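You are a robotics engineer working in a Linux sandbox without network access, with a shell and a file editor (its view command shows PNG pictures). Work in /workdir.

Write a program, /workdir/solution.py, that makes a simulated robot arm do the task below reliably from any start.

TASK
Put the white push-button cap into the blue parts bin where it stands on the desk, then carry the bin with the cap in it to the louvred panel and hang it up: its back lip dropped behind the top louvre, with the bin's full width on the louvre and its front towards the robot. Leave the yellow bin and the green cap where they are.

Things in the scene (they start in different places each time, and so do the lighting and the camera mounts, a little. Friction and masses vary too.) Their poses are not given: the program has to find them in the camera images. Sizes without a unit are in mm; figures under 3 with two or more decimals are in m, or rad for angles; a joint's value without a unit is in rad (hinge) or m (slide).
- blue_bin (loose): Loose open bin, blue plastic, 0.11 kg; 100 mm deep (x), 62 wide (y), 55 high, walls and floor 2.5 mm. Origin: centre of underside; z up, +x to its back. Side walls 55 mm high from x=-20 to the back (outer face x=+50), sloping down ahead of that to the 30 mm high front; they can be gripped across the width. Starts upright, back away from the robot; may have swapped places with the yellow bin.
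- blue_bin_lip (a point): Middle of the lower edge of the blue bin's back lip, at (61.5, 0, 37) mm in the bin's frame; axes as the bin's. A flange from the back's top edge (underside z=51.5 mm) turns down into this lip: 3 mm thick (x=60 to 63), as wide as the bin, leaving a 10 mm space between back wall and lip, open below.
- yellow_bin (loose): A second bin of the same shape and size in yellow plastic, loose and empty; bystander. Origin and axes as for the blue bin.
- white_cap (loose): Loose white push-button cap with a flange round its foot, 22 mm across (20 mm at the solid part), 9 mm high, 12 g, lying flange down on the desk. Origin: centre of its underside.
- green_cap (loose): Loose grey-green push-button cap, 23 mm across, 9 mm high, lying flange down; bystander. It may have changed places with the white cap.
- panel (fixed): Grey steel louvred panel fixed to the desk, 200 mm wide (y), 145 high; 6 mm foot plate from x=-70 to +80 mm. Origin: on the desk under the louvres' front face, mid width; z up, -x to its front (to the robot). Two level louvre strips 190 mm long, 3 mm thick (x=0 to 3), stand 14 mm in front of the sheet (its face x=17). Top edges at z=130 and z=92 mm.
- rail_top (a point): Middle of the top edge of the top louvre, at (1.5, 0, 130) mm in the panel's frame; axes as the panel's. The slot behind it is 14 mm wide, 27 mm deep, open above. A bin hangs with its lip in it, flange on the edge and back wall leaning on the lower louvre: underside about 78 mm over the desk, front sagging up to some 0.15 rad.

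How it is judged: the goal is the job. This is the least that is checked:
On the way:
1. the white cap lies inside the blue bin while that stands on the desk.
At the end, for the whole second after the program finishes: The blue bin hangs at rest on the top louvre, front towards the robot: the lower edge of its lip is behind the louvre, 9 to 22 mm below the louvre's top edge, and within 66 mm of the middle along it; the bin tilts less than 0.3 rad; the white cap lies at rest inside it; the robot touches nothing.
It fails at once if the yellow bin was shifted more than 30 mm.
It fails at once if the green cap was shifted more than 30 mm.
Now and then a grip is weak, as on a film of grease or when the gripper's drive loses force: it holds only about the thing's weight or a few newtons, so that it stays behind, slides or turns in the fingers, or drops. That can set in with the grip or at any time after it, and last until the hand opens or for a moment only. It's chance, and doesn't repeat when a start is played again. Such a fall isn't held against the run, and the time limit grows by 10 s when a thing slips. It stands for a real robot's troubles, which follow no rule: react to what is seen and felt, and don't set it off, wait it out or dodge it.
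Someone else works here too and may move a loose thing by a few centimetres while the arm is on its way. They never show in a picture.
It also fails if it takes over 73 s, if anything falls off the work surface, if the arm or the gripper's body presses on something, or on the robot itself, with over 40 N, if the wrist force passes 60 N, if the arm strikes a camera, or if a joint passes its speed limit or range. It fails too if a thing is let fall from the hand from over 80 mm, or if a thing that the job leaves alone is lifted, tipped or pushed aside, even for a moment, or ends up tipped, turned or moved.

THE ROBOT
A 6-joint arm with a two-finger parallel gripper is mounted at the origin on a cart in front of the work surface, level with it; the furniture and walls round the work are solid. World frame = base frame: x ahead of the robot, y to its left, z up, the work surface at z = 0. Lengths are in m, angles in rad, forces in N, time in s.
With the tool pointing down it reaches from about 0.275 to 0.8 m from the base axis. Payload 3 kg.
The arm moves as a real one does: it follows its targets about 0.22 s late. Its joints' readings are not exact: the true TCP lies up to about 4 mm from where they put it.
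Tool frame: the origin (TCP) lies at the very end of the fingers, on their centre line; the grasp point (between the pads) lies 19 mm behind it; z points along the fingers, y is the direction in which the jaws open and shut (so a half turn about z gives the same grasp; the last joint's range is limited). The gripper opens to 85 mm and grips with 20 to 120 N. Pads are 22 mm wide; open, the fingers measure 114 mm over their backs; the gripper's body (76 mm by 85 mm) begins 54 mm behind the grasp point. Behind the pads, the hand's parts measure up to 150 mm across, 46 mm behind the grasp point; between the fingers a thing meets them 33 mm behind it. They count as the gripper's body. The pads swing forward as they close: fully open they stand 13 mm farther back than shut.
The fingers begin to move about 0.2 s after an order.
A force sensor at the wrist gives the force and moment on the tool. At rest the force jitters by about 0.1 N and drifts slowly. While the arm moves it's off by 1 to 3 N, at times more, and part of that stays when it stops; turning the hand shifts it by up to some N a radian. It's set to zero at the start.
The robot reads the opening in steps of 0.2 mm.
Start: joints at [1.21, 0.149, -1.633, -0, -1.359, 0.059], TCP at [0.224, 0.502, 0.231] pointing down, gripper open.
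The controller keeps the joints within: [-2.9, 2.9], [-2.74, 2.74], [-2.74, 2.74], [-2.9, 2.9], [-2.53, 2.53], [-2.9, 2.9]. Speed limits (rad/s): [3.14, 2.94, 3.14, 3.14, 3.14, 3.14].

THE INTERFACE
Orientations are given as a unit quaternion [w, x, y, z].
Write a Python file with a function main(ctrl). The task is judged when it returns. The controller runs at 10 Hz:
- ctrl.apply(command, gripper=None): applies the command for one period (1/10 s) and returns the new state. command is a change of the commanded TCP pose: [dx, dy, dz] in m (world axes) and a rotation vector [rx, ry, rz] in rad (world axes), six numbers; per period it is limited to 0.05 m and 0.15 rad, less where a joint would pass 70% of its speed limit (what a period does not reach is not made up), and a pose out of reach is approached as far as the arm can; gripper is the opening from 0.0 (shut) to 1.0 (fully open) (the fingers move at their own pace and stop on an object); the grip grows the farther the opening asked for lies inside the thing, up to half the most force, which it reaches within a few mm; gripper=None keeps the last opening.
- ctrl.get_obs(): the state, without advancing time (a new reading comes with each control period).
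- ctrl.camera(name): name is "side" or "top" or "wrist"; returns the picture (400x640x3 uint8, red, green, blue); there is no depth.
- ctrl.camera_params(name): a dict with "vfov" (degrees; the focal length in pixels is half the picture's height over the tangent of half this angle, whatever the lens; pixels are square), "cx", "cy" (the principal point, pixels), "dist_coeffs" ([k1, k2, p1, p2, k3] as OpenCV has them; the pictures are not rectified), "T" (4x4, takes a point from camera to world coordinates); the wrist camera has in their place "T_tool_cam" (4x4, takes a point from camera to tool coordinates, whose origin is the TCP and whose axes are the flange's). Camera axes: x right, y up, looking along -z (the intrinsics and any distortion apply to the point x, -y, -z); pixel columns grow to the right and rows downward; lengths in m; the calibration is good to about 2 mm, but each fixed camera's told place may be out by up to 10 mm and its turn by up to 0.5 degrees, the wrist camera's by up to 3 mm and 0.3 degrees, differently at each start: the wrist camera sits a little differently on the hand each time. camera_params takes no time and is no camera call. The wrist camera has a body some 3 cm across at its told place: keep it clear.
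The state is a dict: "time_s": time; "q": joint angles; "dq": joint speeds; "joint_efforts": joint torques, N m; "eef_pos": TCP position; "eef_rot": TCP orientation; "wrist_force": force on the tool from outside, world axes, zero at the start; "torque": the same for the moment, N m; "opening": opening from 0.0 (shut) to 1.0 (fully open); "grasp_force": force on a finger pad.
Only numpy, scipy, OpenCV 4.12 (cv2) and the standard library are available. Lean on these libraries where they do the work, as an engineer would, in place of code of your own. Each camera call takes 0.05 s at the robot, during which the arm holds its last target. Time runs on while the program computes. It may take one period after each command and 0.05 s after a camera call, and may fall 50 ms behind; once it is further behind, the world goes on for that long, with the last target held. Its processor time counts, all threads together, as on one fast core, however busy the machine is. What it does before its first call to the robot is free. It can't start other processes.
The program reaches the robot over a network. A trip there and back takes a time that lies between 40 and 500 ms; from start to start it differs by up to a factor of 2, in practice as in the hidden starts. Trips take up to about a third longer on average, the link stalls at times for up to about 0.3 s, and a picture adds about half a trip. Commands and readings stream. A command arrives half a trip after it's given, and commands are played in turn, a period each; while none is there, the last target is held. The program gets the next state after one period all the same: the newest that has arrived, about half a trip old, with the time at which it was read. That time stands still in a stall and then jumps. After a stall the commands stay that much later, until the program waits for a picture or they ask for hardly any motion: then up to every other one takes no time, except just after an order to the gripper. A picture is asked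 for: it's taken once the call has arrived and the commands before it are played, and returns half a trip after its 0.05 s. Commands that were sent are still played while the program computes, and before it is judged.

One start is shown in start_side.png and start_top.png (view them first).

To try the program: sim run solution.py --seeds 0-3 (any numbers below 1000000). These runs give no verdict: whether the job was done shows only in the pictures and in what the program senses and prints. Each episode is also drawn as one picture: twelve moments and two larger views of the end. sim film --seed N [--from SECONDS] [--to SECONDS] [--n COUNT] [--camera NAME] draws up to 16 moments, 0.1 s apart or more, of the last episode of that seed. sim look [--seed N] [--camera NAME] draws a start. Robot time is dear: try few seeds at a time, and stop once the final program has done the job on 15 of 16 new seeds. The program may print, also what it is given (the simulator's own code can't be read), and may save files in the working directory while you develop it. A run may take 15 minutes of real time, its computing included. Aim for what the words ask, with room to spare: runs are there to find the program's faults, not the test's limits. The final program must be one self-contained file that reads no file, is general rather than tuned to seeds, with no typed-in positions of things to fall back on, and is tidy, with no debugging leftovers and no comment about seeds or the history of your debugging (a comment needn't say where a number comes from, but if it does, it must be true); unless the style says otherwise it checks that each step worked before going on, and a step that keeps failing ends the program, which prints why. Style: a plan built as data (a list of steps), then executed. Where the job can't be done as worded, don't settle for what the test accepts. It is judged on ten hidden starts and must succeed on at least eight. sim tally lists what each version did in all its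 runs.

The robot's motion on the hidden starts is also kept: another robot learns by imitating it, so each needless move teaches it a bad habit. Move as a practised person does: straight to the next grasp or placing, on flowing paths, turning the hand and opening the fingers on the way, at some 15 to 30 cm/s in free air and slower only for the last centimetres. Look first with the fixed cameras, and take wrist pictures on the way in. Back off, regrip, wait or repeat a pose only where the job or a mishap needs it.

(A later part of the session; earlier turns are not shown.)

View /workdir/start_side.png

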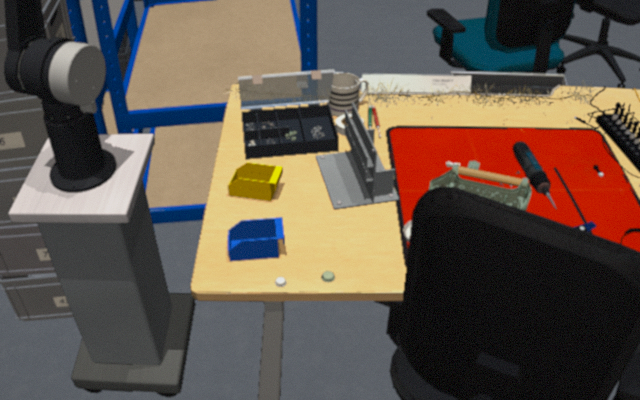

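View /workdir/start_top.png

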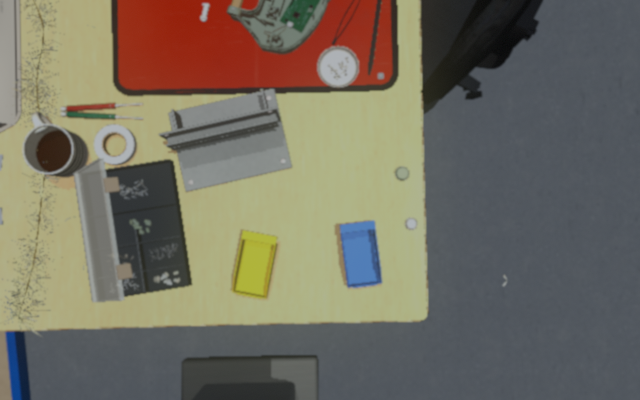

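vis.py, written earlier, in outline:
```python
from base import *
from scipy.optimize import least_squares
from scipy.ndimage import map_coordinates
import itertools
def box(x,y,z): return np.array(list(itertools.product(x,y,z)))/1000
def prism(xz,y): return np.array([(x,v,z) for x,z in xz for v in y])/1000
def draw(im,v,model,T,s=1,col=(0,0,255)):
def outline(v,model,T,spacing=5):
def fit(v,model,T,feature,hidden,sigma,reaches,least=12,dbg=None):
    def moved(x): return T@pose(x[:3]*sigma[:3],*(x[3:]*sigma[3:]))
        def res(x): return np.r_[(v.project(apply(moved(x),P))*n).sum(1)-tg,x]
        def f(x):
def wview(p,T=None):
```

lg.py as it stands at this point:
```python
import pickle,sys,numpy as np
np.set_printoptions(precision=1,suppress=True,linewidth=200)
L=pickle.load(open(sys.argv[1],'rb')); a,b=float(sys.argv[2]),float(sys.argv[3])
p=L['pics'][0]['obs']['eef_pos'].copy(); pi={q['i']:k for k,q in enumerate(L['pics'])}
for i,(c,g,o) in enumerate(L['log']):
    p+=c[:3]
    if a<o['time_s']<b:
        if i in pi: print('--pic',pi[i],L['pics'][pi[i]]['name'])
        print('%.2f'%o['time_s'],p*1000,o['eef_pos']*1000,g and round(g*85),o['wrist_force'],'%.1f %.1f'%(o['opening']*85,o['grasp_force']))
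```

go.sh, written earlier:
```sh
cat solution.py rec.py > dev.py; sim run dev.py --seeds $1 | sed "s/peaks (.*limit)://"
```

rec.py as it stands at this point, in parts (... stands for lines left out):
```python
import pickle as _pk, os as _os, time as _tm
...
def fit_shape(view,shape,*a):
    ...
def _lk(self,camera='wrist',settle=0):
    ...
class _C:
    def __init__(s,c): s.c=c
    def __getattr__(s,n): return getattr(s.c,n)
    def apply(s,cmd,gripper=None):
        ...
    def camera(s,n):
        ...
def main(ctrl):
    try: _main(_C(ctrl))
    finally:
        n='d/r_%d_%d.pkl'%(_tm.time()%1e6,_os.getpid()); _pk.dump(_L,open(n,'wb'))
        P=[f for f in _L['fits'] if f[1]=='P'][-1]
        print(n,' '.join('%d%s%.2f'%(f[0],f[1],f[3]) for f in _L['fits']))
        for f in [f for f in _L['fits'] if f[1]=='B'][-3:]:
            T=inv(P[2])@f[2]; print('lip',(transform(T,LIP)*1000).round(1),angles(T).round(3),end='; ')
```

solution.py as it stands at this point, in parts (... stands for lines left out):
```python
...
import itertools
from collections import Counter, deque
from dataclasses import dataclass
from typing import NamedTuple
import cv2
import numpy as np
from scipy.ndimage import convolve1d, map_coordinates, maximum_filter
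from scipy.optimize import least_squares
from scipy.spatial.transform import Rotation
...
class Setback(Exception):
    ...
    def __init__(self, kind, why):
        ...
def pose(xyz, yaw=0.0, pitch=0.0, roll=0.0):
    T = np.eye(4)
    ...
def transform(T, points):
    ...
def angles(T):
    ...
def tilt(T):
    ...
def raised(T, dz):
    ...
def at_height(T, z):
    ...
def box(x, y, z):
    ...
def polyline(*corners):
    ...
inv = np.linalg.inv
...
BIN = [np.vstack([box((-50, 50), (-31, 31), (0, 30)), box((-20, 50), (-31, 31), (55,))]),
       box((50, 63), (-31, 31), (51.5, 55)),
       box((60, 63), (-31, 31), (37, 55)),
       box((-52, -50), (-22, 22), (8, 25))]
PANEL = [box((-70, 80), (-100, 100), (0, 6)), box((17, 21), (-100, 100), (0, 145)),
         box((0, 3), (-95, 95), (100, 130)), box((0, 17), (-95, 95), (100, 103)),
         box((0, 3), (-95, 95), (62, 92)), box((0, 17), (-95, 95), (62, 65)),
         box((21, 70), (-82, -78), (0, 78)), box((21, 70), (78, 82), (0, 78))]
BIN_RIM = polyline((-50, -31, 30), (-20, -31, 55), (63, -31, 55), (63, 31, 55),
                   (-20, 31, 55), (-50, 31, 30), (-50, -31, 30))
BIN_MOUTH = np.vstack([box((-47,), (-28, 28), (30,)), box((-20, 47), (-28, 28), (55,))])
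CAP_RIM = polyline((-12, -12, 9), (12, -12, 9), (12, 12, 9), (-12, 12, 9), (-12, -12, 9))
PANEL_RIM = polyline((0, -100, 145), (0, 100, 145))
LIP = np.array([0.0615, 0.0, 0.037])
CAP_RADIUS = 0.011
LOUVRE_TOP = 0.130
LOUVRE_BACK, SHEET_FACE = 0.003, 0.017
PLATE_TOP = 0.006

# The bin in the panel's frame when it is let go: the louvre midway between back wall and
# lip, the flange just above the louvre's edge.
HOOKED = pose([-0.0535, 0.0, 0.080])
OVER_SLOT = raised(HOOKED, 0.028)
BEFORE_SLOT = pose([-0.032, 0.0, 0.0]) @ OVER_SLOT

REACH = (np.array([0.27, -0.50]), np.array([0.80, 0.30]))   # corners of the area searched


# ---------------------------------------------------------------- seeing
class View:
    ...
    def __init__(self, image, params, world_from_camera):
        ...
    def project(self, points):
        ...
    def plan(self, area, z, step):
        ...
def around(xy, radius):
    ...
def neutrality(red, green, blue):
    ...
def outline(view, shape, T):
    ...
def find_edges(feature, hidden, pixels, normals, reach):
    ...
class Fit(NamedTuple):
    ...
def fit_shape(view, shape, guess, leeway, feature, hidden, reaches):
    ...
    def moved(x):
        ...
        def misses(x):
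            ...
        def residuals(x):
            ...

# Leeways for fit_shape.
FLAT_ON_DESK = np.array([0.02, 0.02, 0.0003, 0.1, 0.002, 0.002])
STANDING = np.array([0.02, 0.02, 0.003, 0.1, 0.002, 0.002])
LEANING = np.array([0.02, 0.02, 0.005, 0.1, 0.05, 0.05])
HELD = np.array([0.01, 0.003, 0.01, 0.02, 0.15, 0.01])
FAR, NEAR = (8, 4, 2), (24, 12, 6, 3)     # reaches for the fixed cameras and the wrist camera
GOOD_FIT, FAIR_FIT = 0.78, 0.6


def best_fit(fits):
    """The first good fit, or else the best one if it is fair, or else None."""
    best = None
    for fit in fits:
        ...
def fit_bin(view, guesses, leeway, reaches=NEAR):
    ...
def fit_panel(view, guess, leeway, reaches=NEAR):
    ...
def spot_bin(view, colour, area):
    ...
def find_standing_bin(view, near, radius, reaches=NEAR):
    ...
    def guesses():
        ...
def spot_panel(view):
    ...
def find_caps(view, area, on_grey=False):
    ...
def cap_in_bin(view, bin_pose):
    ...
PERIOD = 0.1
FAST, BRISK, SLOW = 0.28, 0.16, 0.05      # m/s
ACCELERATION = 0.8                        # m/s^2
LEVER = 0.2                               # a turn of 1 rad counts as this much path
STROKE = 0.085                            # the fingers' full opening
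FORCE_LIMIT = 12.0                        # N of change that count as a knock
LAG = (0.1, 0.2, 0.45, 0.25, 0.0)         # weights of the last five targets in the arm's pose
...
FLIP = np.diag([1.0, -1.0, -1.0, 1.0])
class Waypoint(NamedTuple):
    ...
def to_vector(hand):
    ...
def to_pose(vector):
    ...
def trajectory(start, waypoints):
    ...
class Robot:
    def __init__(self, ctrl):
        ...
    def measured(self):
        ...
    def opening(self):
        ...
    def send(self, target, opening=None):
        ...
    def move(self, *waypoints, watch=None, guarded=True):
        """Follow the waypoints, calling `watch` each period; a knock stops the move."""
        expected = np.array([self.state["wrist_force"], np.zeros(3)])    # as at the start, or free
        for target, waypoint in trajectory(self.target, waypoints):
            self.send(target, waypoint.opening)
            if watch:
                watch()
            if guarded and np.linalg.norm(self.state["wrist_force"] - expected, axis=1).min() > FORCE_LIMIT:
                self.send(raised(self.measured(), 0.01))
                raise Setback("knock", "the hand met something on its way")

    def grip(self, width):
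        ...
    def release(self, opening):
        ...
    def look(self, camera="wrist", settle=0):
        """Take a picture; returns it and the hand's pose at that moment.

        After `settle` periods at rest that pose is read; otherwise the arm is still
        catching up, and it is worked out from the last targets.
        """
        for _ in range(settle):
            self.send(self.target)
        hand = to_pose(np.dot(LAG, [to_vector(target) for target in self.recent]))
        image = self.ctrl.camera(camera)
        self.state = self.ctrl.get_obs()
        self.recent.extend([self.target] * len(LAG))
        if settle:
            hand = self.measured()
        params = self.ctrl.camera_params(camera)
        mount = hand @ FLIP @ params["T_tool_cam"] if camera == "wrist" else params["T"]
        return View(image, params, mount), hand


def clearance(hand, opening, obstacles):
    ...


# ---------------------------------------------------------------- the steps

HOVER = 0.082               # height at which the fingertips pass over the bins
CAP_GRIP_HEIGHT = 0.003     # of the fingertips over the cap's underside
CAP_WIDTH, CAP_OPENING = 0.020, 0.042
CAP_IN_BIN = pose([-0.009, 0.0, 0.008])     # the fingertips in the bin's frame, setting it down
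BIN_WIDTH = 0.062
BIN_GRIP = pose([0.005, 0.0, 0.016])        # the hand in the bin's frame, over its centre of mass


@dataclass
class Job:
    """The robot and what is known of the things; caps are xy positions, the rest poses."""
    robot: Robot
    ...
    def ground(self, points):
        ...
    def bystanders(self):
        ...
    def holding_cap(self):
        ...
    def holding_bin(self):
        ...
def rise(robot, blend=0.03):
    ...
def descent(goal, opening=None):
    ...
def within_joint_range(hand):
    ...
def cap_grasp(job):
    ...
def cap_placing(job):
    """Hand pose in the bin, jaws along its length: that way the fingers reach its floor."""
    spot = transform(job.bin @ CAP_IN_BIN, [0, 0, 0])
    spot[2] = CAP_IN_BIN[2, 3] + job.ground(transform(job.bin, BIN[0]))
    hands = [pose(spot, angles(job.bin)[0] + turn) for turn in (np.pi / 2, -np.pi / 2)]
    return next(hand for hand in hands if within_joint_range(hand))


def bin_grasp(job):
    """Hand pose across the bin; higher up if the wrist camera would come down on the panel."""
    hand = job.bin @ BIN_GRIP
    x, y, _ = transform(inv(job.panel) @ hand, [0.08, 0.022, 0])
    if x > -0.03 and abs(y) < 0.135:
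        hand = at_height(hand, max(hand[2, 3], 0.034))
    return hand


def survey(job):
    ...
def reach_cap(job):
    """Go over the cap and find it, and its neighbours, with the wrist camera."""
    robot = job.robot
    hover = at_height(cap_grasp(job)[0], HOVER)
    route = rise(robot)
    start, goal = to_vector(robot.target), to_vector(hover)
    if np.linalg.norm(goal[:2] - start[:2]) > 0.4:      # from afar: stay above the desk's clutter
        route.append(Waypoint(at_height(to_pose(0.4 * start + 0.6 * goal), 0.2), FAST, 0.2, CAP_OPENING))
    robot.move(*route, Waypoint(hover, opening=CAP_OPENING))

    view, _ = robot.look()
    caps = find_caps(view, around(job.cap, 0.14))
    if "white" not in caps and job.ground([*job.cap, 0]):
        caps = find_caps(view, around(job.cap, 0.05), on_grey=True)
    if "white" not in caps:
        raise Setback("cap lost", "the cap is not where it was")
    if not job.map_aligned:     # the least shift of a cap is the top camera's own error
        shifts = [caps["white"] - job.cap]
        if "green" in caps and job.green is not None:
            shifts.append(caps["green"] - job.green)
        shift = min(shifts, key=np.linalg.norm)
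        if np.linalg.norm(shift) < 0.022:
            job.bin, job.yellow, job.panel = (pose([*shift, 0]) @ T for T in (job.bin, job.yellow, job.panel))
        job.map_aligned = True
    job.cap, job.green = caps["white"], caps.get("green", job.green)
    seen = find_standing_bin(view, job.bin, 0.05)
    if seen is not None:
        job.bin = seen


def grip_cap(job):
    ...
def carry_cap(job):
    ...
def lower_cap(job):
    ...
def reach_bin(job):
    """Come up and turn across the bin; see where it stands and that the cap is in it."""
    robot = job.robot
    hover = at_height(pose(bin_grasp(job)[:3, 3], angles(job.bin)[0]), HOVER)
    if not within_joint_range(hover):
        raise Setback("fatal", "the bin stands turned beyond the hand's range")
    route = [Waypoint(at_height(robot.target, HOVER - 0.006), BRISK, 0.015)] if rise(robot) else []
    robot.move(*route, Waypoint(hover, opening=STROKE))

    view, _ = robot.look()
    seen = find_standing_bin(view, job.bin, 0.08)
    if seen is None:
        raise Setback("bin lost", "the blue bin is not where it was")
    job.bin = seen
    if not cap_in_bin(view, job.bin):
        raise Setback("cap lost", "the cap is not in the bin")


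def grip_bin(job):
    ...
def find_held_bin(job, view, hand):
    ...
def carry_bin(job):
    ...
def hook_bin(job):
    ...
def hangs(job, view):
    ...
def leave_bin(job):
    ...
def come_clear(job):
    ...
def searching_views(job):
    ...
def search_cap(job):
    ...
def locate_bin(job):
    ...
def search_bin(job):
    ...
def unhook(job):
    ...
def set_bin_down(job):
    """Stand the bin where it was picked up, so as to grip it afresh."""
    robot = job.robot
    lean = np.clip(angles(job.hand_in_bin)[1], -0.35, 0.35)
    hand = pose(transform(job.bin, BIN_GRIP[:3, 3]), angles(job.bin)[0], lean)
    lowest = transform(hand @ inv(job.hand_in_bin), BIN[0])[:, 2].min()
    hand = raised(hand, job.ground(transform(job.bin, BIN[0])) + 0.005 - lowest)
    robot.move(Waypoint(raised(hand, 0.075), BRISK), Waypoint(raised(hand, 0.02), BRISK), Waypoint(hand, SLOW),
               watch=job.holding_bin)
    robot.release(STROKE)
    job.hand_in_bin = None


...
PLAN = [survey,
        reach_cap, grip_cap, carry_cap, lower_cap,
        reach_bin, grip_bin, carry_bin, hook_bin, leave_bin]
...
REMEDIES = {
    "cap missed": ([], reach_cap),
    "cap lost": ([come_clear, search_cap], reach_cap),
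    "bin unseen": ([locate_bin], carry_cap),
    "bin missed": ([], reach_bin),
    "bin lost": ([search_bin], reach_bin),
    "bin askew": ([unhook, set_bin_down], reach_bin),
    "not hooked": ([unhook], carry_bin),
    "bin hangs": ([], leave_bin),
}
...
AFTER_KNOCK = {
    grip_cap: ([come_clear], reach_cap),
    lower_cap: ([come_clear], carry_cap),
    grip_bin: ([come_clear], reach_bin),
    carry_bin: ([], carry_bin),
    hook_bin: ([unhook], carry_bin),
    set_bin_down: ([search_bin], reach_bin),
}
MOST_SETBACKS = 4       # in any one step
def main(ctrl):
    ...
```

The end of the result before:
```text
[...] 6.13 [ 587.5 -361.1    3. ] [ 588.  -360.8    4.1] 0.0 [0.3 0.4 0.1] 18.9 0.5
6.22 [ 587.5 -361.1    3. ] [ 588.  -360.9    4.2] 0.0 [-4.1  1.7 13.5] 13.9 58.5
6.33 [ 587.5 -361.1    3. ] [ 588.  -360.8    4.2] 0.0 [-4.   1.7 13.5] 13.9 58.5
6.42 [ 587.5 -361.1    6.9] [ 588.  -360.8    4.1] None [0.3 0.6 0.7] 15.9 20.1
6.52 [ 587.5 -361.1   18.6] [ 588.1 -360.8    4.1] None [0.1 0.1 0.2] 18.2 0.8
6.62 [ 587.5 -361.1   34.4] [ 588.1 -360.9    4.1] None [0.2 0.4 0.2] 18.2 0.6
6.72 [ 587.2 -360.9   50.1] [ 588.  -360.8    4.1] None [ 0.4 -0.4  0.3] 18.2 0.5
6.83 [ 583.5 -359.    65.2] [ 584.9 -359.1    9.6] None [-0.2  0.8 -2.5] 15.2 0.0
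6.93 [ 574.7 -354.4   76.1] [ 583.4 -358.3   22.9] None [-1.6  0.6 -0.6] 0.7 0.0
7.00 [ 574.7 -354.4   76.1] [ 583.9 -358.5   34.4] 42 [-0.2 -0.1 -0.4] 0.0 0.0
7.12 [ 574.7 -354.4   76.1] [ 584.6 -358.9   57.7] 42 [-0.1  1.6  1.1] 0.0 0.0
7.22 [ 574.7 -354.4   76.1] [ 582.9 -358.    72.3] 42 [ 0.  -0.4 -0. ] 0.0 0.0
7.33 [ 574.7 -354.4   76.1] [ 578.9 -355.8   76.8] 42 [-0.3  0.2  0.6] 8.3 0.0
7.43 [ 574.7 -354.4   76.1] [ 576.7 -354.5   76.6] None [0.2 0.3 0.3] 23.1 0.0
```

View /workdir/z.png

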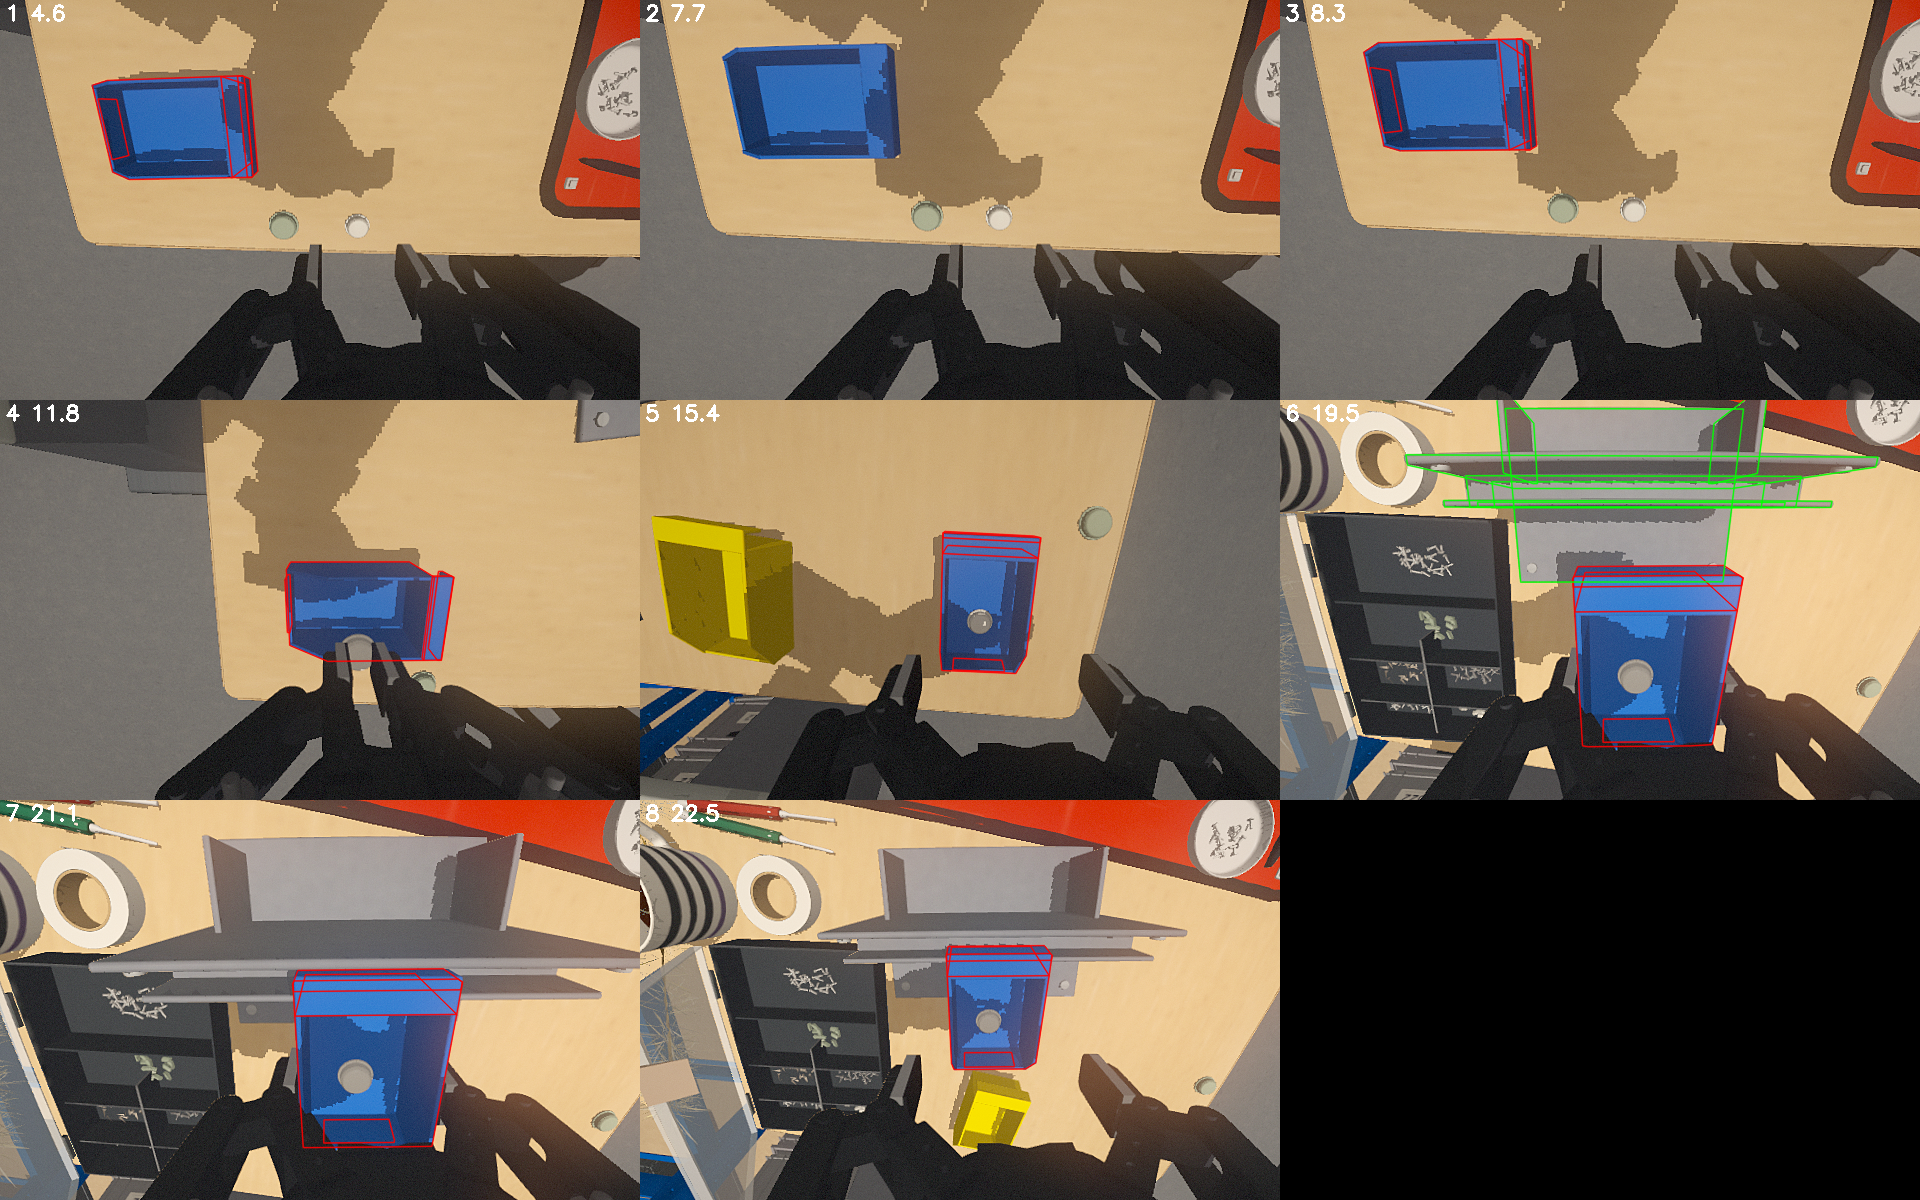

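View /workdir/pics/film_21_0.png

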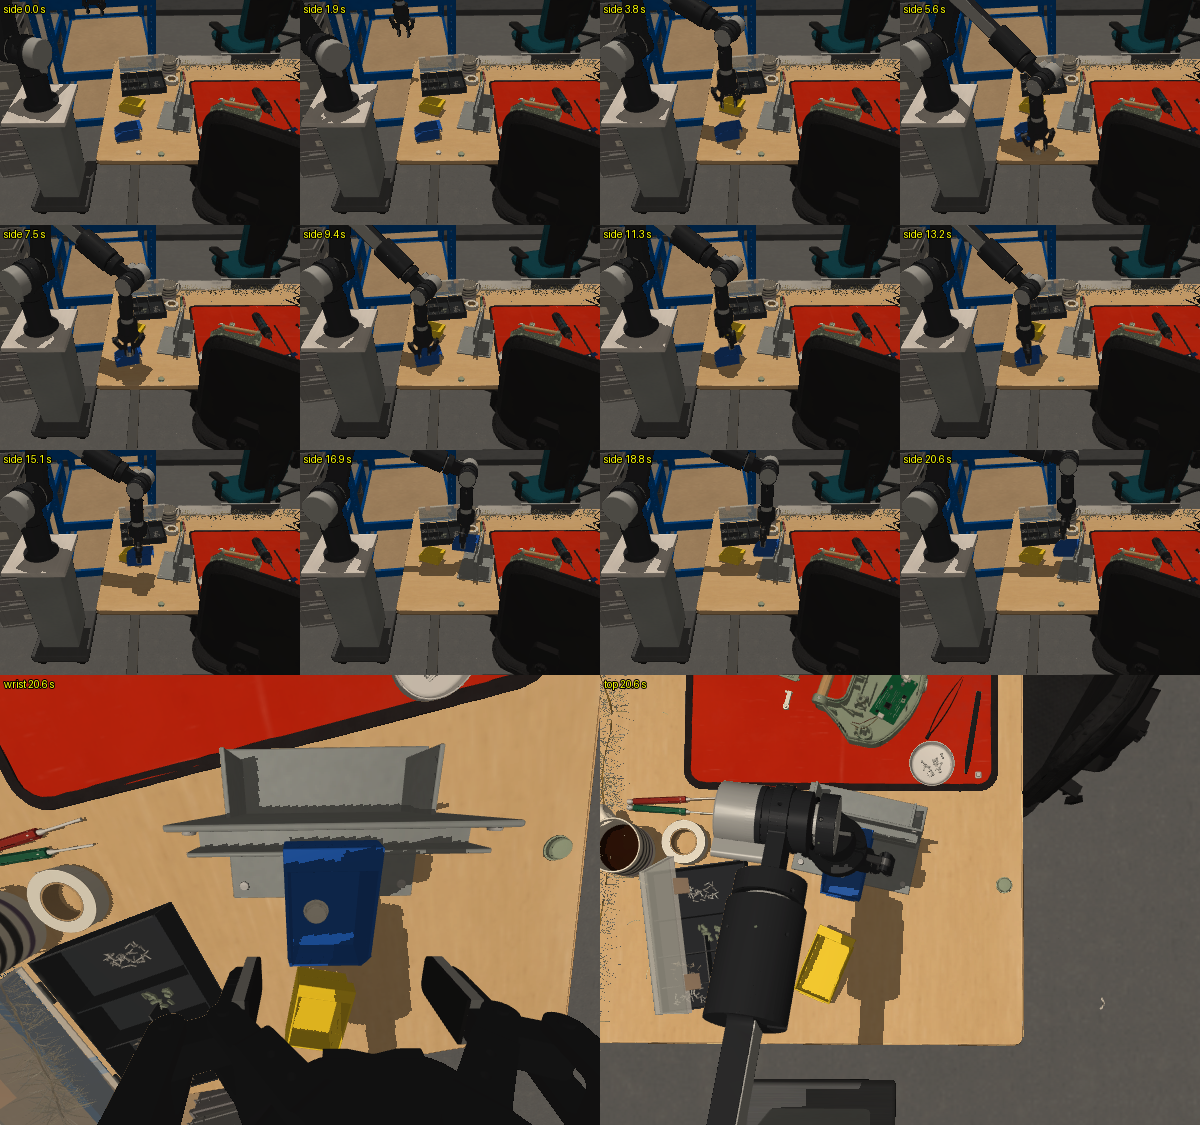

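```bash
cd /workdir; python3 - <<'E'
s=open('solution.py').read()
def rep(a,b):
    global s
    assert a in s,a
    s=s.replace(a,b)
rep('''        expected = np.array([self.state["wrist_force"], np.zeros(3)])    # as at the start, or free
''','''        expected = np.linspace(self.state["wrist_force"], 0, 12)    # a load at the start may fade
''')
a=s.index('        """Take a picture; returns'); b=s.index('        params = self.ctrl.camera_params')
s=s[:a]+'''        """Take a picture after `settle` periods; returns it and the hand's pose at that moment.

        The arm is still catching up with its targets then, and the reading that comes with
        the picture is a little later, so part of that lag is taken back off the reading.
        """
        for _ in range(settle):
            self.send(self.target)
        lag = np.dot(LAG, [to_vector(target) for target in self.recent]) - to_vector(self.target)
        image = self.ctrl.camera(camera)
        self.state = self.ctrl.get_obs()
        self.recent.extend([self.target] * len(LAG))
        hand = to_pose(to_vector(self.measured()) + 0.6 * lag)
'''+s[b:]
rep('''    hand = job.bin @ BIN_GRIP
''','''    spot = transform(job.bin, BIN_GRIP)
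    spot[2] = BIN_GRIP[2] + job.ground(spot)
    hand = pose(spot, angles(job.bin)[0])
''')
rep("BIN_GRIP = pose([0.005, 0.0, 0.016])        #","BIN_GRIP = np.array([0.005, 0.0, 0.016])    #")
rep("CAP_IN_BIN = pose([-0.009, 0.0, 0.008])     #","CAP_IN_BIN = np.array([-0.009, 0.0, 0.008])  #")
rep("transform(job.bin @ CAP_IN_BIN, [0, 0, 0])","transform(job.bin, CAP_IN_BIN)")
rep("CAP_IN_BIN[2, 3]","CAP_IN_BIN[2]")
rep("BIN_GRIP[:3, 3]","BIN_GRIP")
rep("at_height(pose(bin_grasp(job)[:3, 3], angles(job.bin)[0]), HOVER)","at_height(bin_grasp(job), HOVER)")
rep("OVER_SLOT = raised(HOOKED, 0.028)","OVER_SLOT = pose([0.001, 0.0, 0.028]) @ HOOKED")
open('solution.py','w').write(s)
r=open('rec.py').read()
r=r.replace("        for f in [f for f in _L['fits'] if f[1]=='B'][-3:]:","        np.set_printoptions(suppress=True)\n        for f in [f for f in _L['fits'] if f[1]=='B'][-3:]:")
open('rec.py','w').write(r)
E
cat > an.py <<'E'
import pickle,sys,numpy as np,glob,os
import solution as S
np.set_printoptions(precision=1,suppress=True,linewidth=250)
for fn in sorted(glob.glob('d/r_*.pkl'),key=os.path.getmtime)[-int(sys.argv[1]):]:
    L=pickle.load(open(fn,'rb')); print(fn)
    print('  bins',*[(f[0],(f[2][:3,3]*1000).round(1).tolist(),S.angles(f[2]).round(3).tolist()) for f in L['fits'] if f[1]=='B' and f[2][2,3]<.03 and f[3]>.6])
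    P=[f for f in L['fits'] if f[1]=='P'][-1]; k=P[0]
    if k==0 or k+1>=len(L['pics']): continue
    B=[f for f in L['fits'] if f[1]=='B' and f[0]==k][-1]; g=S.inv(L['pics'][k]['hand'])@B[2]
    print('  panel z %.1f'%(P[2][2,3]*1000),'grip',S.inv(g)[:3,3]*1000,S.angles(g)*57.3); s=''
    for c,_,o in L['log'][L['pics'][k]['i']+3:L['pics'][k+1]['i']+3]:
        H=S.pose(o['eef_pos']);H[:3,:3]=S.Rotation.from_quat(o['eef_rot'],scalar_first=True).as_matrix()
        l=S.transform(S.inv(P[2])@H@S.FLIP@g,S.LIP)*1000; s+=' %.1f/%.0f(%.0f)'%(l[0],l[2],np.linalg.norm(o['wrist_force']))
    print('  ',s)
E
sh go.sh 3-10 | grep -v drawn; python3 an.py 8
```

```text
seed 3: ran (20.46 s, 0.38 s of it while the program computed)
   {'wrist_N': 26.15, 'joint_speed': 0.43}; upsets: ['white_cap was moved 25 mm at 3.5 s']
  printed:
    Done: the bin hangs on the top louvre with the cap in it.
    d/r_217794_1645.pkl 0B0.78 0P0.97 1B0.84 2B0.87 3B1.00 4B0.93 4P0.90 5B0.93 6B0.90
    lip [-22.8  -3.1 146. ] [-0.006 -0.032 -0.001]; lip [  9.4  -0.  120.4] [-0.    -0.003 -0.   ]; lip [  4.1   0.1 116.7] [-0.004 -0.138  0.   ]; 
seed 4: ran (19.57 s, 0.46 s of it while the program computed)
   {'wrist_N': 25.58, 'joint_speed': 0.42}
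  printed:
    Done: the bin hangs on the top louvre with the cap in it.
    d/r_217792_1644.pkl 0B0.81 0P0.92 1B0.99 2B0.85 3B0.99 4B0.93 4P0.88 5B0.92 6B0.84
    lip [-22.3  -0.2 152.1] [ 0.003 -0.065 -0.006]; lip [  8.8   0.2 120.1] [ 0.    -0.002 -0.007]; lip [  5.    0.1 117.2] [ 0.    -0.138 -0.001]; 
seed 5: ran (20.36 s, 0.56 s of it while the program computed)
   {'wrist_N': 31.71, 'joint_speed': 0.42}
  printed:
    Done: the bin hangs on the top louvre with the cap in it.
    d/r_217793_1647.pkl 0B1.00 0P0.91 1B0.00 2B0.84 3B0.99 4B0.93 4P0.90 5B0.76 5B0.51 5B0.95 6B0.98
    lip [  7.3   0.6 122.4] [ 0.061 -0.158 -0.001]; lip [  8.4   0.2 121.5] [ 0.001 -0.032 -0.001]; lip [  4.8  -0.6 117. ] [-0.003 -0.14  -0.001]; 
seed 6: ran (23.57 s, 0.53 s of it while the program computed)
   {'wrist_N': 24.87, 'joint_speed': 0.42}
  printed:
    Done: the bin hangs on the top louvre with the cap in it.
    d/r_217781_1649.pkl 0B1.00 0P1.00 1B0.00 2B0.85 3B0.91 4B0.96 4P0.93 5B0.94 6B0.99
    lip [-22.9   1.3 146.9] [ 0.012 -0.018 -0.007]; lip [  8.3  -1.4 119.6] [-0.003 -0.003 -0.003]; lip [  4.6   0.2 117.2] [ 0.001 -0.142 -0.   ]; 
seed 7: ran (21.42 s, 1.18 s of it while the program computed)
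   {'wrist_N': 24.33, 'joint_speed': 0.42}
  printed:
    Done: the bin hangs on the top louvre with the cap in it.
    d/r_217822_1678.pkl 0B1.00 0P0.94 1B0.99 2B0.88 3B0.89 4B0.94 4P0.89 5B0.91 6B0.89
    lip [-23.2  -2.9 149.7] [ 0.002 -0.024  0.002]; lip [  8.6   1.7 120.1] [ 0.002 -0.003 -0.001]; lip [  5.1   0.7 119.4] [-0.001 -0.138 -0.002]; 
seed 8: ran (20.62 s, 0.43 s of it while the program computed)
   {'wrist_N': 28.71, 'joint_speed': 0.42}; upsets: ['white_cap was moved 16 mm at 4.1 s']
  printed:
    Done: the bin hangs on the top louvre with the cap in it.
    d/r_217847_1688.pkl 0B1.00 0P0.97 1B0.00 2B0.84 3B0.97 4B0.94 4P0.90 5B0.95 6B0.99
    lip [-22.5  -3.  149.6] [ 0.001 -0.03  -0.006]; lip [  8.7   0.2 119.7] [-0.001 -0.003 -0.002]; lip [  5.   -0.3 118. ] [-0.002 -0.14  -0.   ]; 
seed 9: ran (20.02 s, 0.31 s of it while the program computed)
   {'wrist_N': 26.68, 'joint_speed': 0.43}; upsets: ['white_cap was moved 22 mm at 3.6 s']
  printed:
    Done: the bin hangs on the top louvre with the cap in it.
    d/r_217848_1691.pkl 0B0.78 0P0.90 1B0.00 2B0.81 3B0.99 4B0.95 4P0.15 4P0.16 4P0.80 5B0.97 6B0.88
    lip [-13.4  -0.4 148.3] [ 0.003 -0.03  -0.003]; lip [  8.9  -0.1 120.2] [-0.001 -0.002 -0.   ]; lip [  4.8  -0.2 117.2] [ 0.001 -0.139  0.   ]; 
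seed 10: ran (20.14 s, 0.39 s of it while the program computed)
   {'wrist_N': 22.37, 'joint_speed': 0.43}
  printed:
    Done: the bin hangs on the top louvre with the cap in it.
    d/r_217847_1695.pkl 0B1.00 0P0.85 1B1.00 2B0.88 3B0.86 4B0.93 4P0.90 5B0.95 6B0.99
    lip [-19.6  -5.8 152.2] [-0.001 -0.022 -0.003]; lip [  8.7   0.2 120. ] [-0.001 -0.002 -0.   ]; lip [  5.3  -0.1 118.6] [ 0.003 -0.142 -0.002]; 
8 run
d/r_217781_1649.pkl
  bins (0, [458.6, -78.1, -0.0], [0.002, -0.0, 0.0]) (2, [458.3, -73.9, 0.4], [0.007, 0.013, -0.006]) (3, [456.7, -73.2, 0.6], [-0.002, 0.016, -0.002])
  panel z -0.9 grip [ 4.8  0.8 16.1] [ 0.2  0.3 -0.3]
    -15.0/147(1) -7.7/146(1) -1.1/145(1) 4.4/142(1) 5.5/138(0) 6.0/134(1) 6.4/134(0) 6.4/134(0) 10.2/126(0) 8.2/118(1) 8.2/118(1) 8.2/118(1)
d/r_217792_1644.pkl
  bins (0, [447.6, -255.3, -0.0], [-0.106, -0.0, -0.0]) (1, [454.5, -257.0, -3.7], [-0.089, 0.014, -0.007]) (2, [454.7, -258.6, -4.1], [-0.089, 0.009, -0.001]) (3, [454.7, -258.0, -3.8], [-0.098, 0.026, -0.007])
  panel z -5.3 grip [ 4.   0.4 22.4] [ 0.9 -1.9 -0.7]
    -16.8/151(1) -11.0/149(1) -3.8/147(1) 2.0/145(2) 5.8/140(2) 5.9/137(2) 6.4/133(2) 8.9/130(2) 10.7/128(4) 8.5/118(2) 8.4/118(1) 8.3/118(1)
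d/r_217793_1647.pkl
  bins (0, [431.7, -83.5, -0.0], [-0.182, -0.0, 0.0]) (2, [429.7, -81.4, -3.7], [-0.172, 0.009, -0.007]) (3, [430.6, -83.4, -2.9], [-0.178, 0.027, -0.009])
  panel z -4.1 grip [ 4.4  1.  20.2] [ 0.3 -1.1 -0.7]
    -16.9/150(1) -10.2/149(1) -3.5/147(2) 3.1/144(1) 5.9/140(1) 5.5/135(1) 7.3/132(0) 9.7/129(1) 10.7/126(1) 8.5/118(1) 8.3/118(1) 8.2/118(1)
d/r_217794_1645.pkl
  bins (0, [451.9, -284.1, -0.0], [-0.106, -0.0, -0.0]) (1, [450.6, -274.7, -0.5], [-0.097, 0.004, 0.001]) (2, [448.7, -275.7, -0.9], [-0.103, 0.012, -0.01]) (3, [450.6, -272.6, -0.5], [-0.113, 0.032, -0.009])
  panel z -1.1 grip [ 3.6  0.  18.5] [-0.   0.2 -0.6]
    -19.6/147(2) -13.4/147(2) -7.7/146(2) -0.0/145(1) 4.8/142(2) 5.9/139(2) 6.4/135(1) 8.3/133(1) 9.8/129(3) 8.8/119(2) 8.6/118(2) 8.4/118(2)
d/r_217822_1678.pkl
  bins (0, [457.2, -264.2, -0.0], [0.297, -0.0, -0.0]) (1, [453.3, -264.7, -2.2], [0.302, 0.013, -0.002]) (2, [453.1, -261.2, -1.2], [0.301, 0.01, -0.007]) (3, [451.7, -261.0, -0.5], [0.294, 0.022, -0.009])
  panel z -3.8 grip [ 4.8 -1.  17.6] [ 0.1  0.4 -0.6]
    -21.1/149(1) -16.0/148(1) -8.5/147(2) -1.7/146(2) 4.1/143(1) 5.5/139(2) 5.8/134(1) 8.5/132(1) 10.2/129(1) 8.6/119(2) 8.6/119(4) 8.6/119(6)
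d/r_217847_1688.pkl
  bins (0, [455.5, -87.8, -0.0], [0.015, -0.0, 0.0]) (2, [452.9, -83.9, -1.6], [0.023, 0.007, -0.008]) (3, [452.3, -81.7, -0.9], [0.012, 0.029, -0.015])
  panel z -2.7 grip [ 4.8 -0.9 17.8] [ 0.5  0.3 -1.1]
    -16.3/149(2) -10.0/148(1) -2.6/146(2) 3.1/144(1) 5.6/141(1) 5.6/136(1) 7.8/133(1) 9.7/131(1) 10.6/127(1) 8.5/118(1) 8.4/118(1) 8.4/118(1)
d/r_217847_1695.pkl
  bins (0, [442.3, -241.3, -0.0], [0.301, 0.0, 0.0]) (1, [441.6, -248.8, -3.7], [0.312, 0.014, 0.004]) (2, [440.4, -245.2, -3.9], [0.31, 0.014, -0.009]) (3, [438.5, -243.2, -2.7], [0.305, 0.02, -0.004])
  panel z -5.6 grip [ 4.7 -2.1 19.6] [-0.   0.3 -0.3]
    -14.4/150(1) -9.0/148(1) -1.3/146(2) 3.4/144(2) 5.8/140(1) 5.5/136(2) 7.5/133(1) 10.2/130(2) 10.7/127(1) 8.6/119(1) 8.7/119(2) 8.7/119(3)
d/r_217848_1691.pkl
  bins (0, [462.4, -59.1, -0.0], [0.348, -0.0, 0.0]) (2, [450.1, -61.0, -1.1], [0.353, 0.015, 0.001]) (3, [449.6, -63.1, -0.4], [0.351, 0.026, -0.01])
  panel z -1.9 grip [ 5.9  1.3 17.7] [ 0.2 -0.  -0.6]
    -8.9/147(2) -3.7/146(1) 2.2/144(1) 5.4/140(2) 5.5/136(2) 7.3/133(2) 9.6/130(2) 10.1/127(5) 8.6/119(2) 8.5/118(1) 8.3/118(2)
```

```bash
cd /workdir; python3 - <<'E'
s=open('solution.py').read()
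def rep(a,b):
    global s
    assert a in s,a
    s=s.replace(a,b)
a=s.index('    if not job.map_aligned:'); b=s.index('    job.cap, job.green = caps["white"]')
s=s[:a]+'''    if not job.map_aligned and "green" in caps and job.green is not None:
        shift = caps["green"] - job.green       # a small shift is the top camera's own error
        if np.linalg.norm(shift) < 0.025:
            job.bin, job.yellow, job.panel = (pose([*shift, 0]) @ T for T in (job.bin, job.yellow, job.panel))
    job.map_aligned = True
'''+s[b:]
rep("pose([0.001, 0.0, 0.028])","pose([0.001, 0.0, 0.031])")
rep("GOOD_FIT, FAIR_FIT = 0.78, 0.6","GOOD_FIT, FAIR_FIT = 0.82, 0.6")
open('solution.py','w').write(s)
E
cat > t6.py <<'E'
import pickle,sys,numpy as np,glob,os,time
import solution as S
np.set_printoptions(precision=1,suppress=True,linewidth=250)
rng=np.random.default_rng(0)
L=pickle.load(open('d/r_217781_1649.pkl','rb')); print([(round(p['obs']['time_s'],1),p['i']) for p in L['pics']])
L=pickle.load(open('d/r_217793_1647.pkl','rb')); print([(round(p['obs']['time_s'],1),p['i']) for p in L['pics']])
for fn in sorted(glob.glob('d/r_*.pkl'),key=os.path.getmtime)[-10:]:
    L=pickle.load(open(fn,'rb'))
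    P=[f for f in L['fits'] if f[1]=='P'][-1]; k=P[0]; p=L['pics'][k]; v=S.View(p['im'],p['p'],p['T'])
    r=[]
    for i in range(10):
        d=rng.uniform(-.022,.022,2); T=S.fit_panel(v,P[2]@S.pose([*d,0],rng.normal()*.015),S.STANDING)
        r.append(-1 if T is None else np.abs(S.transform(T,[0,0,.13])-S.transform(P[2],[0,0,.13])).max()*1000)
    print('P',np.array(r),end=' ')
    for kk in (k,k+1):
        B=max([f for f in L['fits'] if f[1]=='B' and f[0]==kk],key=lambda f:f[3]); p=L['pics'][kk]; v=S.View(p['im'],p['p'],p['T']); r=[]
        for i in range(8):
            class R: opening=.06
            j=S.Job(R()); pads=S.pose([0,0,.02]); g=S.inv(B[2])@p['hand']
            j.hand_in_bin=g@pads@S.pose([rng.normal()*.002,0,-rng.uniform(0,.025)*(i>2)],0,rng.uniform(-.4,.4)*(i>2)+rng.normal()*.02)@S.inv(pads)
            try: T=S.find_held_bin(j,v,p['hand']); r.append(np.abs(S.transform(T,S.LIP)-S.transform(B[2],S.LIP)).max()*1000)
            except S.Setback: r.append(-1)
        print('B',np.array(r),end=' ')
    print()
E
OPENBLAS_NUM_THREADS=1 python3 t6.py
```

```text
[(0.1, 0), (4.5, 38), (11.8, 107), (15.7, 142), (19.2, 174), (20.8, 186), (22.2, 198)]
[(0.1, 0), (4.5, 39), (8.5, 76), (12.4, 111), (15.9, 144), (17.4, 156), (18.9, 168)]
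P [0.1 0.1 0.1 0.1 0.1 0.1 0.1 0.1 0.1 0.1] B [0.  0.  0.  0.  0.1 3.7 0.  0. ] B [3.6 0.  0.  0.  3.6 3.6 3.6 3.6] 
P [0.  0.  0.  0.  0.  0.  0.1 0.  0.  0. ] B [0.  0.1 0.2 0.  0.1 0.2 0.1 0.1] B [0.  0.  0.  0.  2.6 0.  0.  0. ] 
P [0. 0. 0. 0. 0. 0. 0. 0. 0. 0.] B [0.1 3.1 0.1 0.1 0.1 3.1 3.1 0.1] B [3.1 0.  0.  3.1 0.1 3.1 3.1 3.2] 
P [0. 0. 0. 0. 0. 0. 0. 0. 0. 0.] B [0.  0.  0.  3.  3.  0.  0.1 0.1] B [0.1 0.  0.1 3.  0.  0.  0.1 0.1] 
P [0.1 0.1 0.1 0.1 0.1 0.1 0.1 0.1 0.1 0.1] B [3.1 0.  0.1 0.  0.1 0.2 0.2 0.2] B [0.  0.1 0.1 3.7 0.1 0.2 0.1 0.1] 
P [0. 0. 0. 0. 0. 0. 0. 0. 0. 0.] B [0. 0. 0. 0. 0. 0. 3. 0.] B [0. 0. 0. 0. 0. 3. 0. 0.] 
P [0.1 0.1 0.1 0.1 0.1 0.1 0.1 0.1 0.1 0.1] B [0. 0. 0. 0. 0. 3. 0. 0.] B [0. 0. 0. 0. 0. 0. 0. 0.] 
P [0.1 0.1 0.1 0.1 0.1 0.1 0.1 0.1 0.1 0.1] B [3.1 0.  0.  0.  0.  3.1 0.  3.1] B [0.  3.1 0.  3.1 3.1 0.  0.  0. ] 
P [0. 0. 0. 0. 0. 0. 0. 0. 0. 0.] B [0. 0. 0. 0. 0. 0. 0. 0.] B [0. 0. 0. 0. 0. 0. 0. 0.] 
P [0. 0. 0. 0. 0. 0. 0. 0. 0. 0.] B [0.1 3.4 0.  0.  0.  0.  3.4 3.4] B [0.  0.  0.  3.4 0.  0.  0.  3.4]
```

```bash
cd /workdir; cat > t7.py <<'E'
import pickle,sys,numpy as np,glob,os,time,cv2
import solution as S
from vis import draw
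np.set_printoptions(precision=2,suppress=True,linewidth=250)
out=[]
for fn in sorted(glob.glob('d/r_*.pkl'),key=os.path.getmtime)[-10:][:4]:
    L=pickle.load(open(fn,'rb'))
    k=[f for f in L['fits'] if f[1]=='P'][-1][0]
    B=max([f for f in L['fits'] if f[1]=='B' and f[0]==k],key=lambda f:f[3]); p=L['pics'][k]; v=S.View(p['im'],p['p'],p['T'])
    pads=S.pose([0.005,0,.036])
    for a in (-.4,-.25,-.12,0,.12,.25,.4):
        f=S.fit_shape(v,S.BIN,B[2]@pads@S.pose([0,0,0],0,a)@S.inv(pads),S.HELD,v.coolness,v.is_black,S.NEAR)
        D=S.inv(B[2])@f.pose; print(a,'q%.2f'%f.support,(S.transform(D,S.LIP)-S.LIP)*1000,S.angles(D),end=' | ')
    print()
    im=cv2.resize(p['im'][120:380,250:490,::-1],None,fx=4,fy=4,interpolation=cv2.INTER_CUBIC); v.centre=v.centre-[250,120]; draw(im,v,S.BIN,B[2],4); out.append(im)
cv2.imwrite('z.png',np.hstack(out[::2]))
E
OPENBLAS_NUM_THREADS=1 python3 t7.py; python3 lg.py d/r_217781_1649.pkl 4 12 | cut -c1-70 | awk 'NR%3==0'
```

View /workdir/z.png

```text
-0.4 q0.50 [-1.17  0.18  0.74] [ 0.07 -0.15 -0.03] | -0.25 q0.53 [-1.35  0.2   0.64] [ 0.07 -0.15 -0.02] | -0.12 q0.94 [0.   0.   0.01] [-0. -0.  0.] | 0 q0.93 [-0.   -0.01 -0.01] [ 0. -0. -0.] | 0.12 q0.96 [0.   0.   0.01] [-0.  0.  0.] | 0.25 q0.95 [0.   0.   0.01] [ 0. -0. -0.] | 0.4 q0.96 [-0.    0.   -0.02] [-0.  0.  0.] | 
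-0.4 q0.72 [ 1.37 -0.49  5.22] [-0.01 -0.08  0.01] | -0.25 q0.85 [-0.01 -0.06 -0.07] [ 0.   -0.   -0.01] | -0.12 q0.87 [-0.01 -0.05 -0.07] [ 0.   -0.   -0.01] | 0 q0.89 [-0.03 -0.05 -0.11] [ 0.    0.   -0.01] | 0.12 q0.87 [-0.03 -0.05 -0.11] [ 0.    0.   -0.01] | 0.25 q0.86 [-0.02 -0.06 -0.11] [ 0.   -0.   -0.01] | 0.4 q0.90 [-0.05 -0.06 -0.18] [-0.  0. -0.] | 
-0.4 q0.49 [-0.83  0.41  1.31] [ 0.08 -0.17 -0.03] | -0.25 q0.48 [0.24 0.38 1.13] [ 0.06 -0.14 -0.01] | -0.12 q0.96 [-0.01 -0.04 -0.07] [ 0.  0. -0.] | 0 q0.96 [-0.01 -0.03 -0.07] [ 0.  0. -0.] | 0.12 q0.96 [-0.01 -0.04 -0.07] [ 0.  0. -0.] | 0.25 q0.96 [-0.02 -0.04 -0.08] [ 0.  0. -0.] | 0.4 q0.96 [-0.01 -0.03 -0.07] [ 0.  0. -0.] | 
-0.4 q0.41 [-4.35 -0.14  0.93] [ 0.06 -0.28 -0.03] | -0.25 q0.41 [-3.24  0.19  0.86] [ 0.09 -0.21 -0.03] | -0.12 q0.80 [-3.01 -0.01  0.71] [ 0.   -0.03 -0.01] | 0 q0.95 [-0.   -0.03 -0.01] [ 0. -0. -0.] | 0.12 q0.92 [-0.02 -0.04 -0.09] [ 0.    0.   -0.01] | 0.25 q0.94 [-0.   -0.03 -0.01] [ 0. -0. -0.] | 0.4 q0.95 [-0.01 -0.03 -0.07] [ 0. -0. -0.] | 
--pic 1 wrist
4.88 [ 530.2 -350.    80.9] [ 530.1 -349.9   83. ] 42 [-0.1  0.2 -0.1]
5.17 [ 530.2 -349.4   79.3] [ 530.  -350.    82.2] 42 [ 0.  -0.2 -0.1]
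5.47 [ 530.3 -348.8   77.7] [ 530.5 -350.3   81.6] 42 [ 0.8 -0.5  0.6]
5.78 [ 530.4 -348.1   76.1] [ 531.3 -350.8   81. ] 42 [-1.2 -0.2  0.5]
6.08 [ 530.4 -347.5   74.5] [ 532.1 -351.2   80.4] 42 [-0.6 -0.5  1.8]
6.38 [ 530.5 -346.8   72.9] [ 532.8 -351.6   79.8] 42 [-0.4  0.2  0.2]
6.67 [ 530.5 -346.2   71.3] [ 532.4 -351.4   78.1] 42 [ 0.2 -0.5 -0.1]
6.97 [ 530.6 -345.5   69.7] [ 532.2 -351.3   76.5] 42 [ 0.2 -0.5  1. ]
7.28 [ 530.7 -344.9   67.8] [ 531.9 -351.1   74.8] 42 [ 0.4 -0.7  0.5]
7.57 [ 530.7 -344.9   33.3] [ 531.9 -351.1   72. ] None [-0.3 -1.4  0.
7.88 [ 530.7 -344.9    6.4] [ 530.7 -348.4   37.2] None [-0.  -0.9  1.
8.18 [ 530.7 -344.9    3. ] [ 530.7 -344.9    9.3] 0.0 [ 0.2 -0.6 -0. 
8.48 [ 530.7 -344.9    3. ] [ 531.  -344.7    4.3] 0.0 [ 0.1 -0.5  0.2
8.78 [ 530.7 -344.9    6.8] [ 531.  -344.7    4.2] None [-2.1  0.6 13.
9.07 [ 530.7 -344.7   48.9] [ 530.7 -344.5    4.5] None [-0.  -0.3 -1.
9.38 [ 535.7 -327.9   81.2] [ 528.8 -342.7   43.7] None [ 1.2 -1.3 -1.
9.68 [ 548.9 -281.4   82. ] [ 538.5 -327.8   79.9] None [-0.  -1.  -0.
9.97 [ 548.3 -234.8   82. ] [ 550.8 -287.    86.4] None [-0.2 -0.  -1.
10.28 [ 527.7 -193.6   82. ] [ 550.6 -243.    86.4] None [ 0.4 -0.6  0
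10.48 [ 502.4 -154.1   82. ] [ 540.4 -213.3   86.4] None [ 0.1  1.5 -0
10.88 [ 477.1 -114.6   82. ] [ 511.1 -163.9   86.7] None [ 0.2 -0.4  0
11.18 [454.8 -79.8  82. ] [ 487.5 -126.9   86.6] None [ 1.6 -1.1  0.3]
11.48 [450.1 -72.5  82. ] [463.5 -89.3  86.8] None [-0.7  0.1  1.1] 13
11.99 [449.5 -73.8  67.2] [451.  -72.9  83.3] None [-0.5 -0.3  0.1] 13
```

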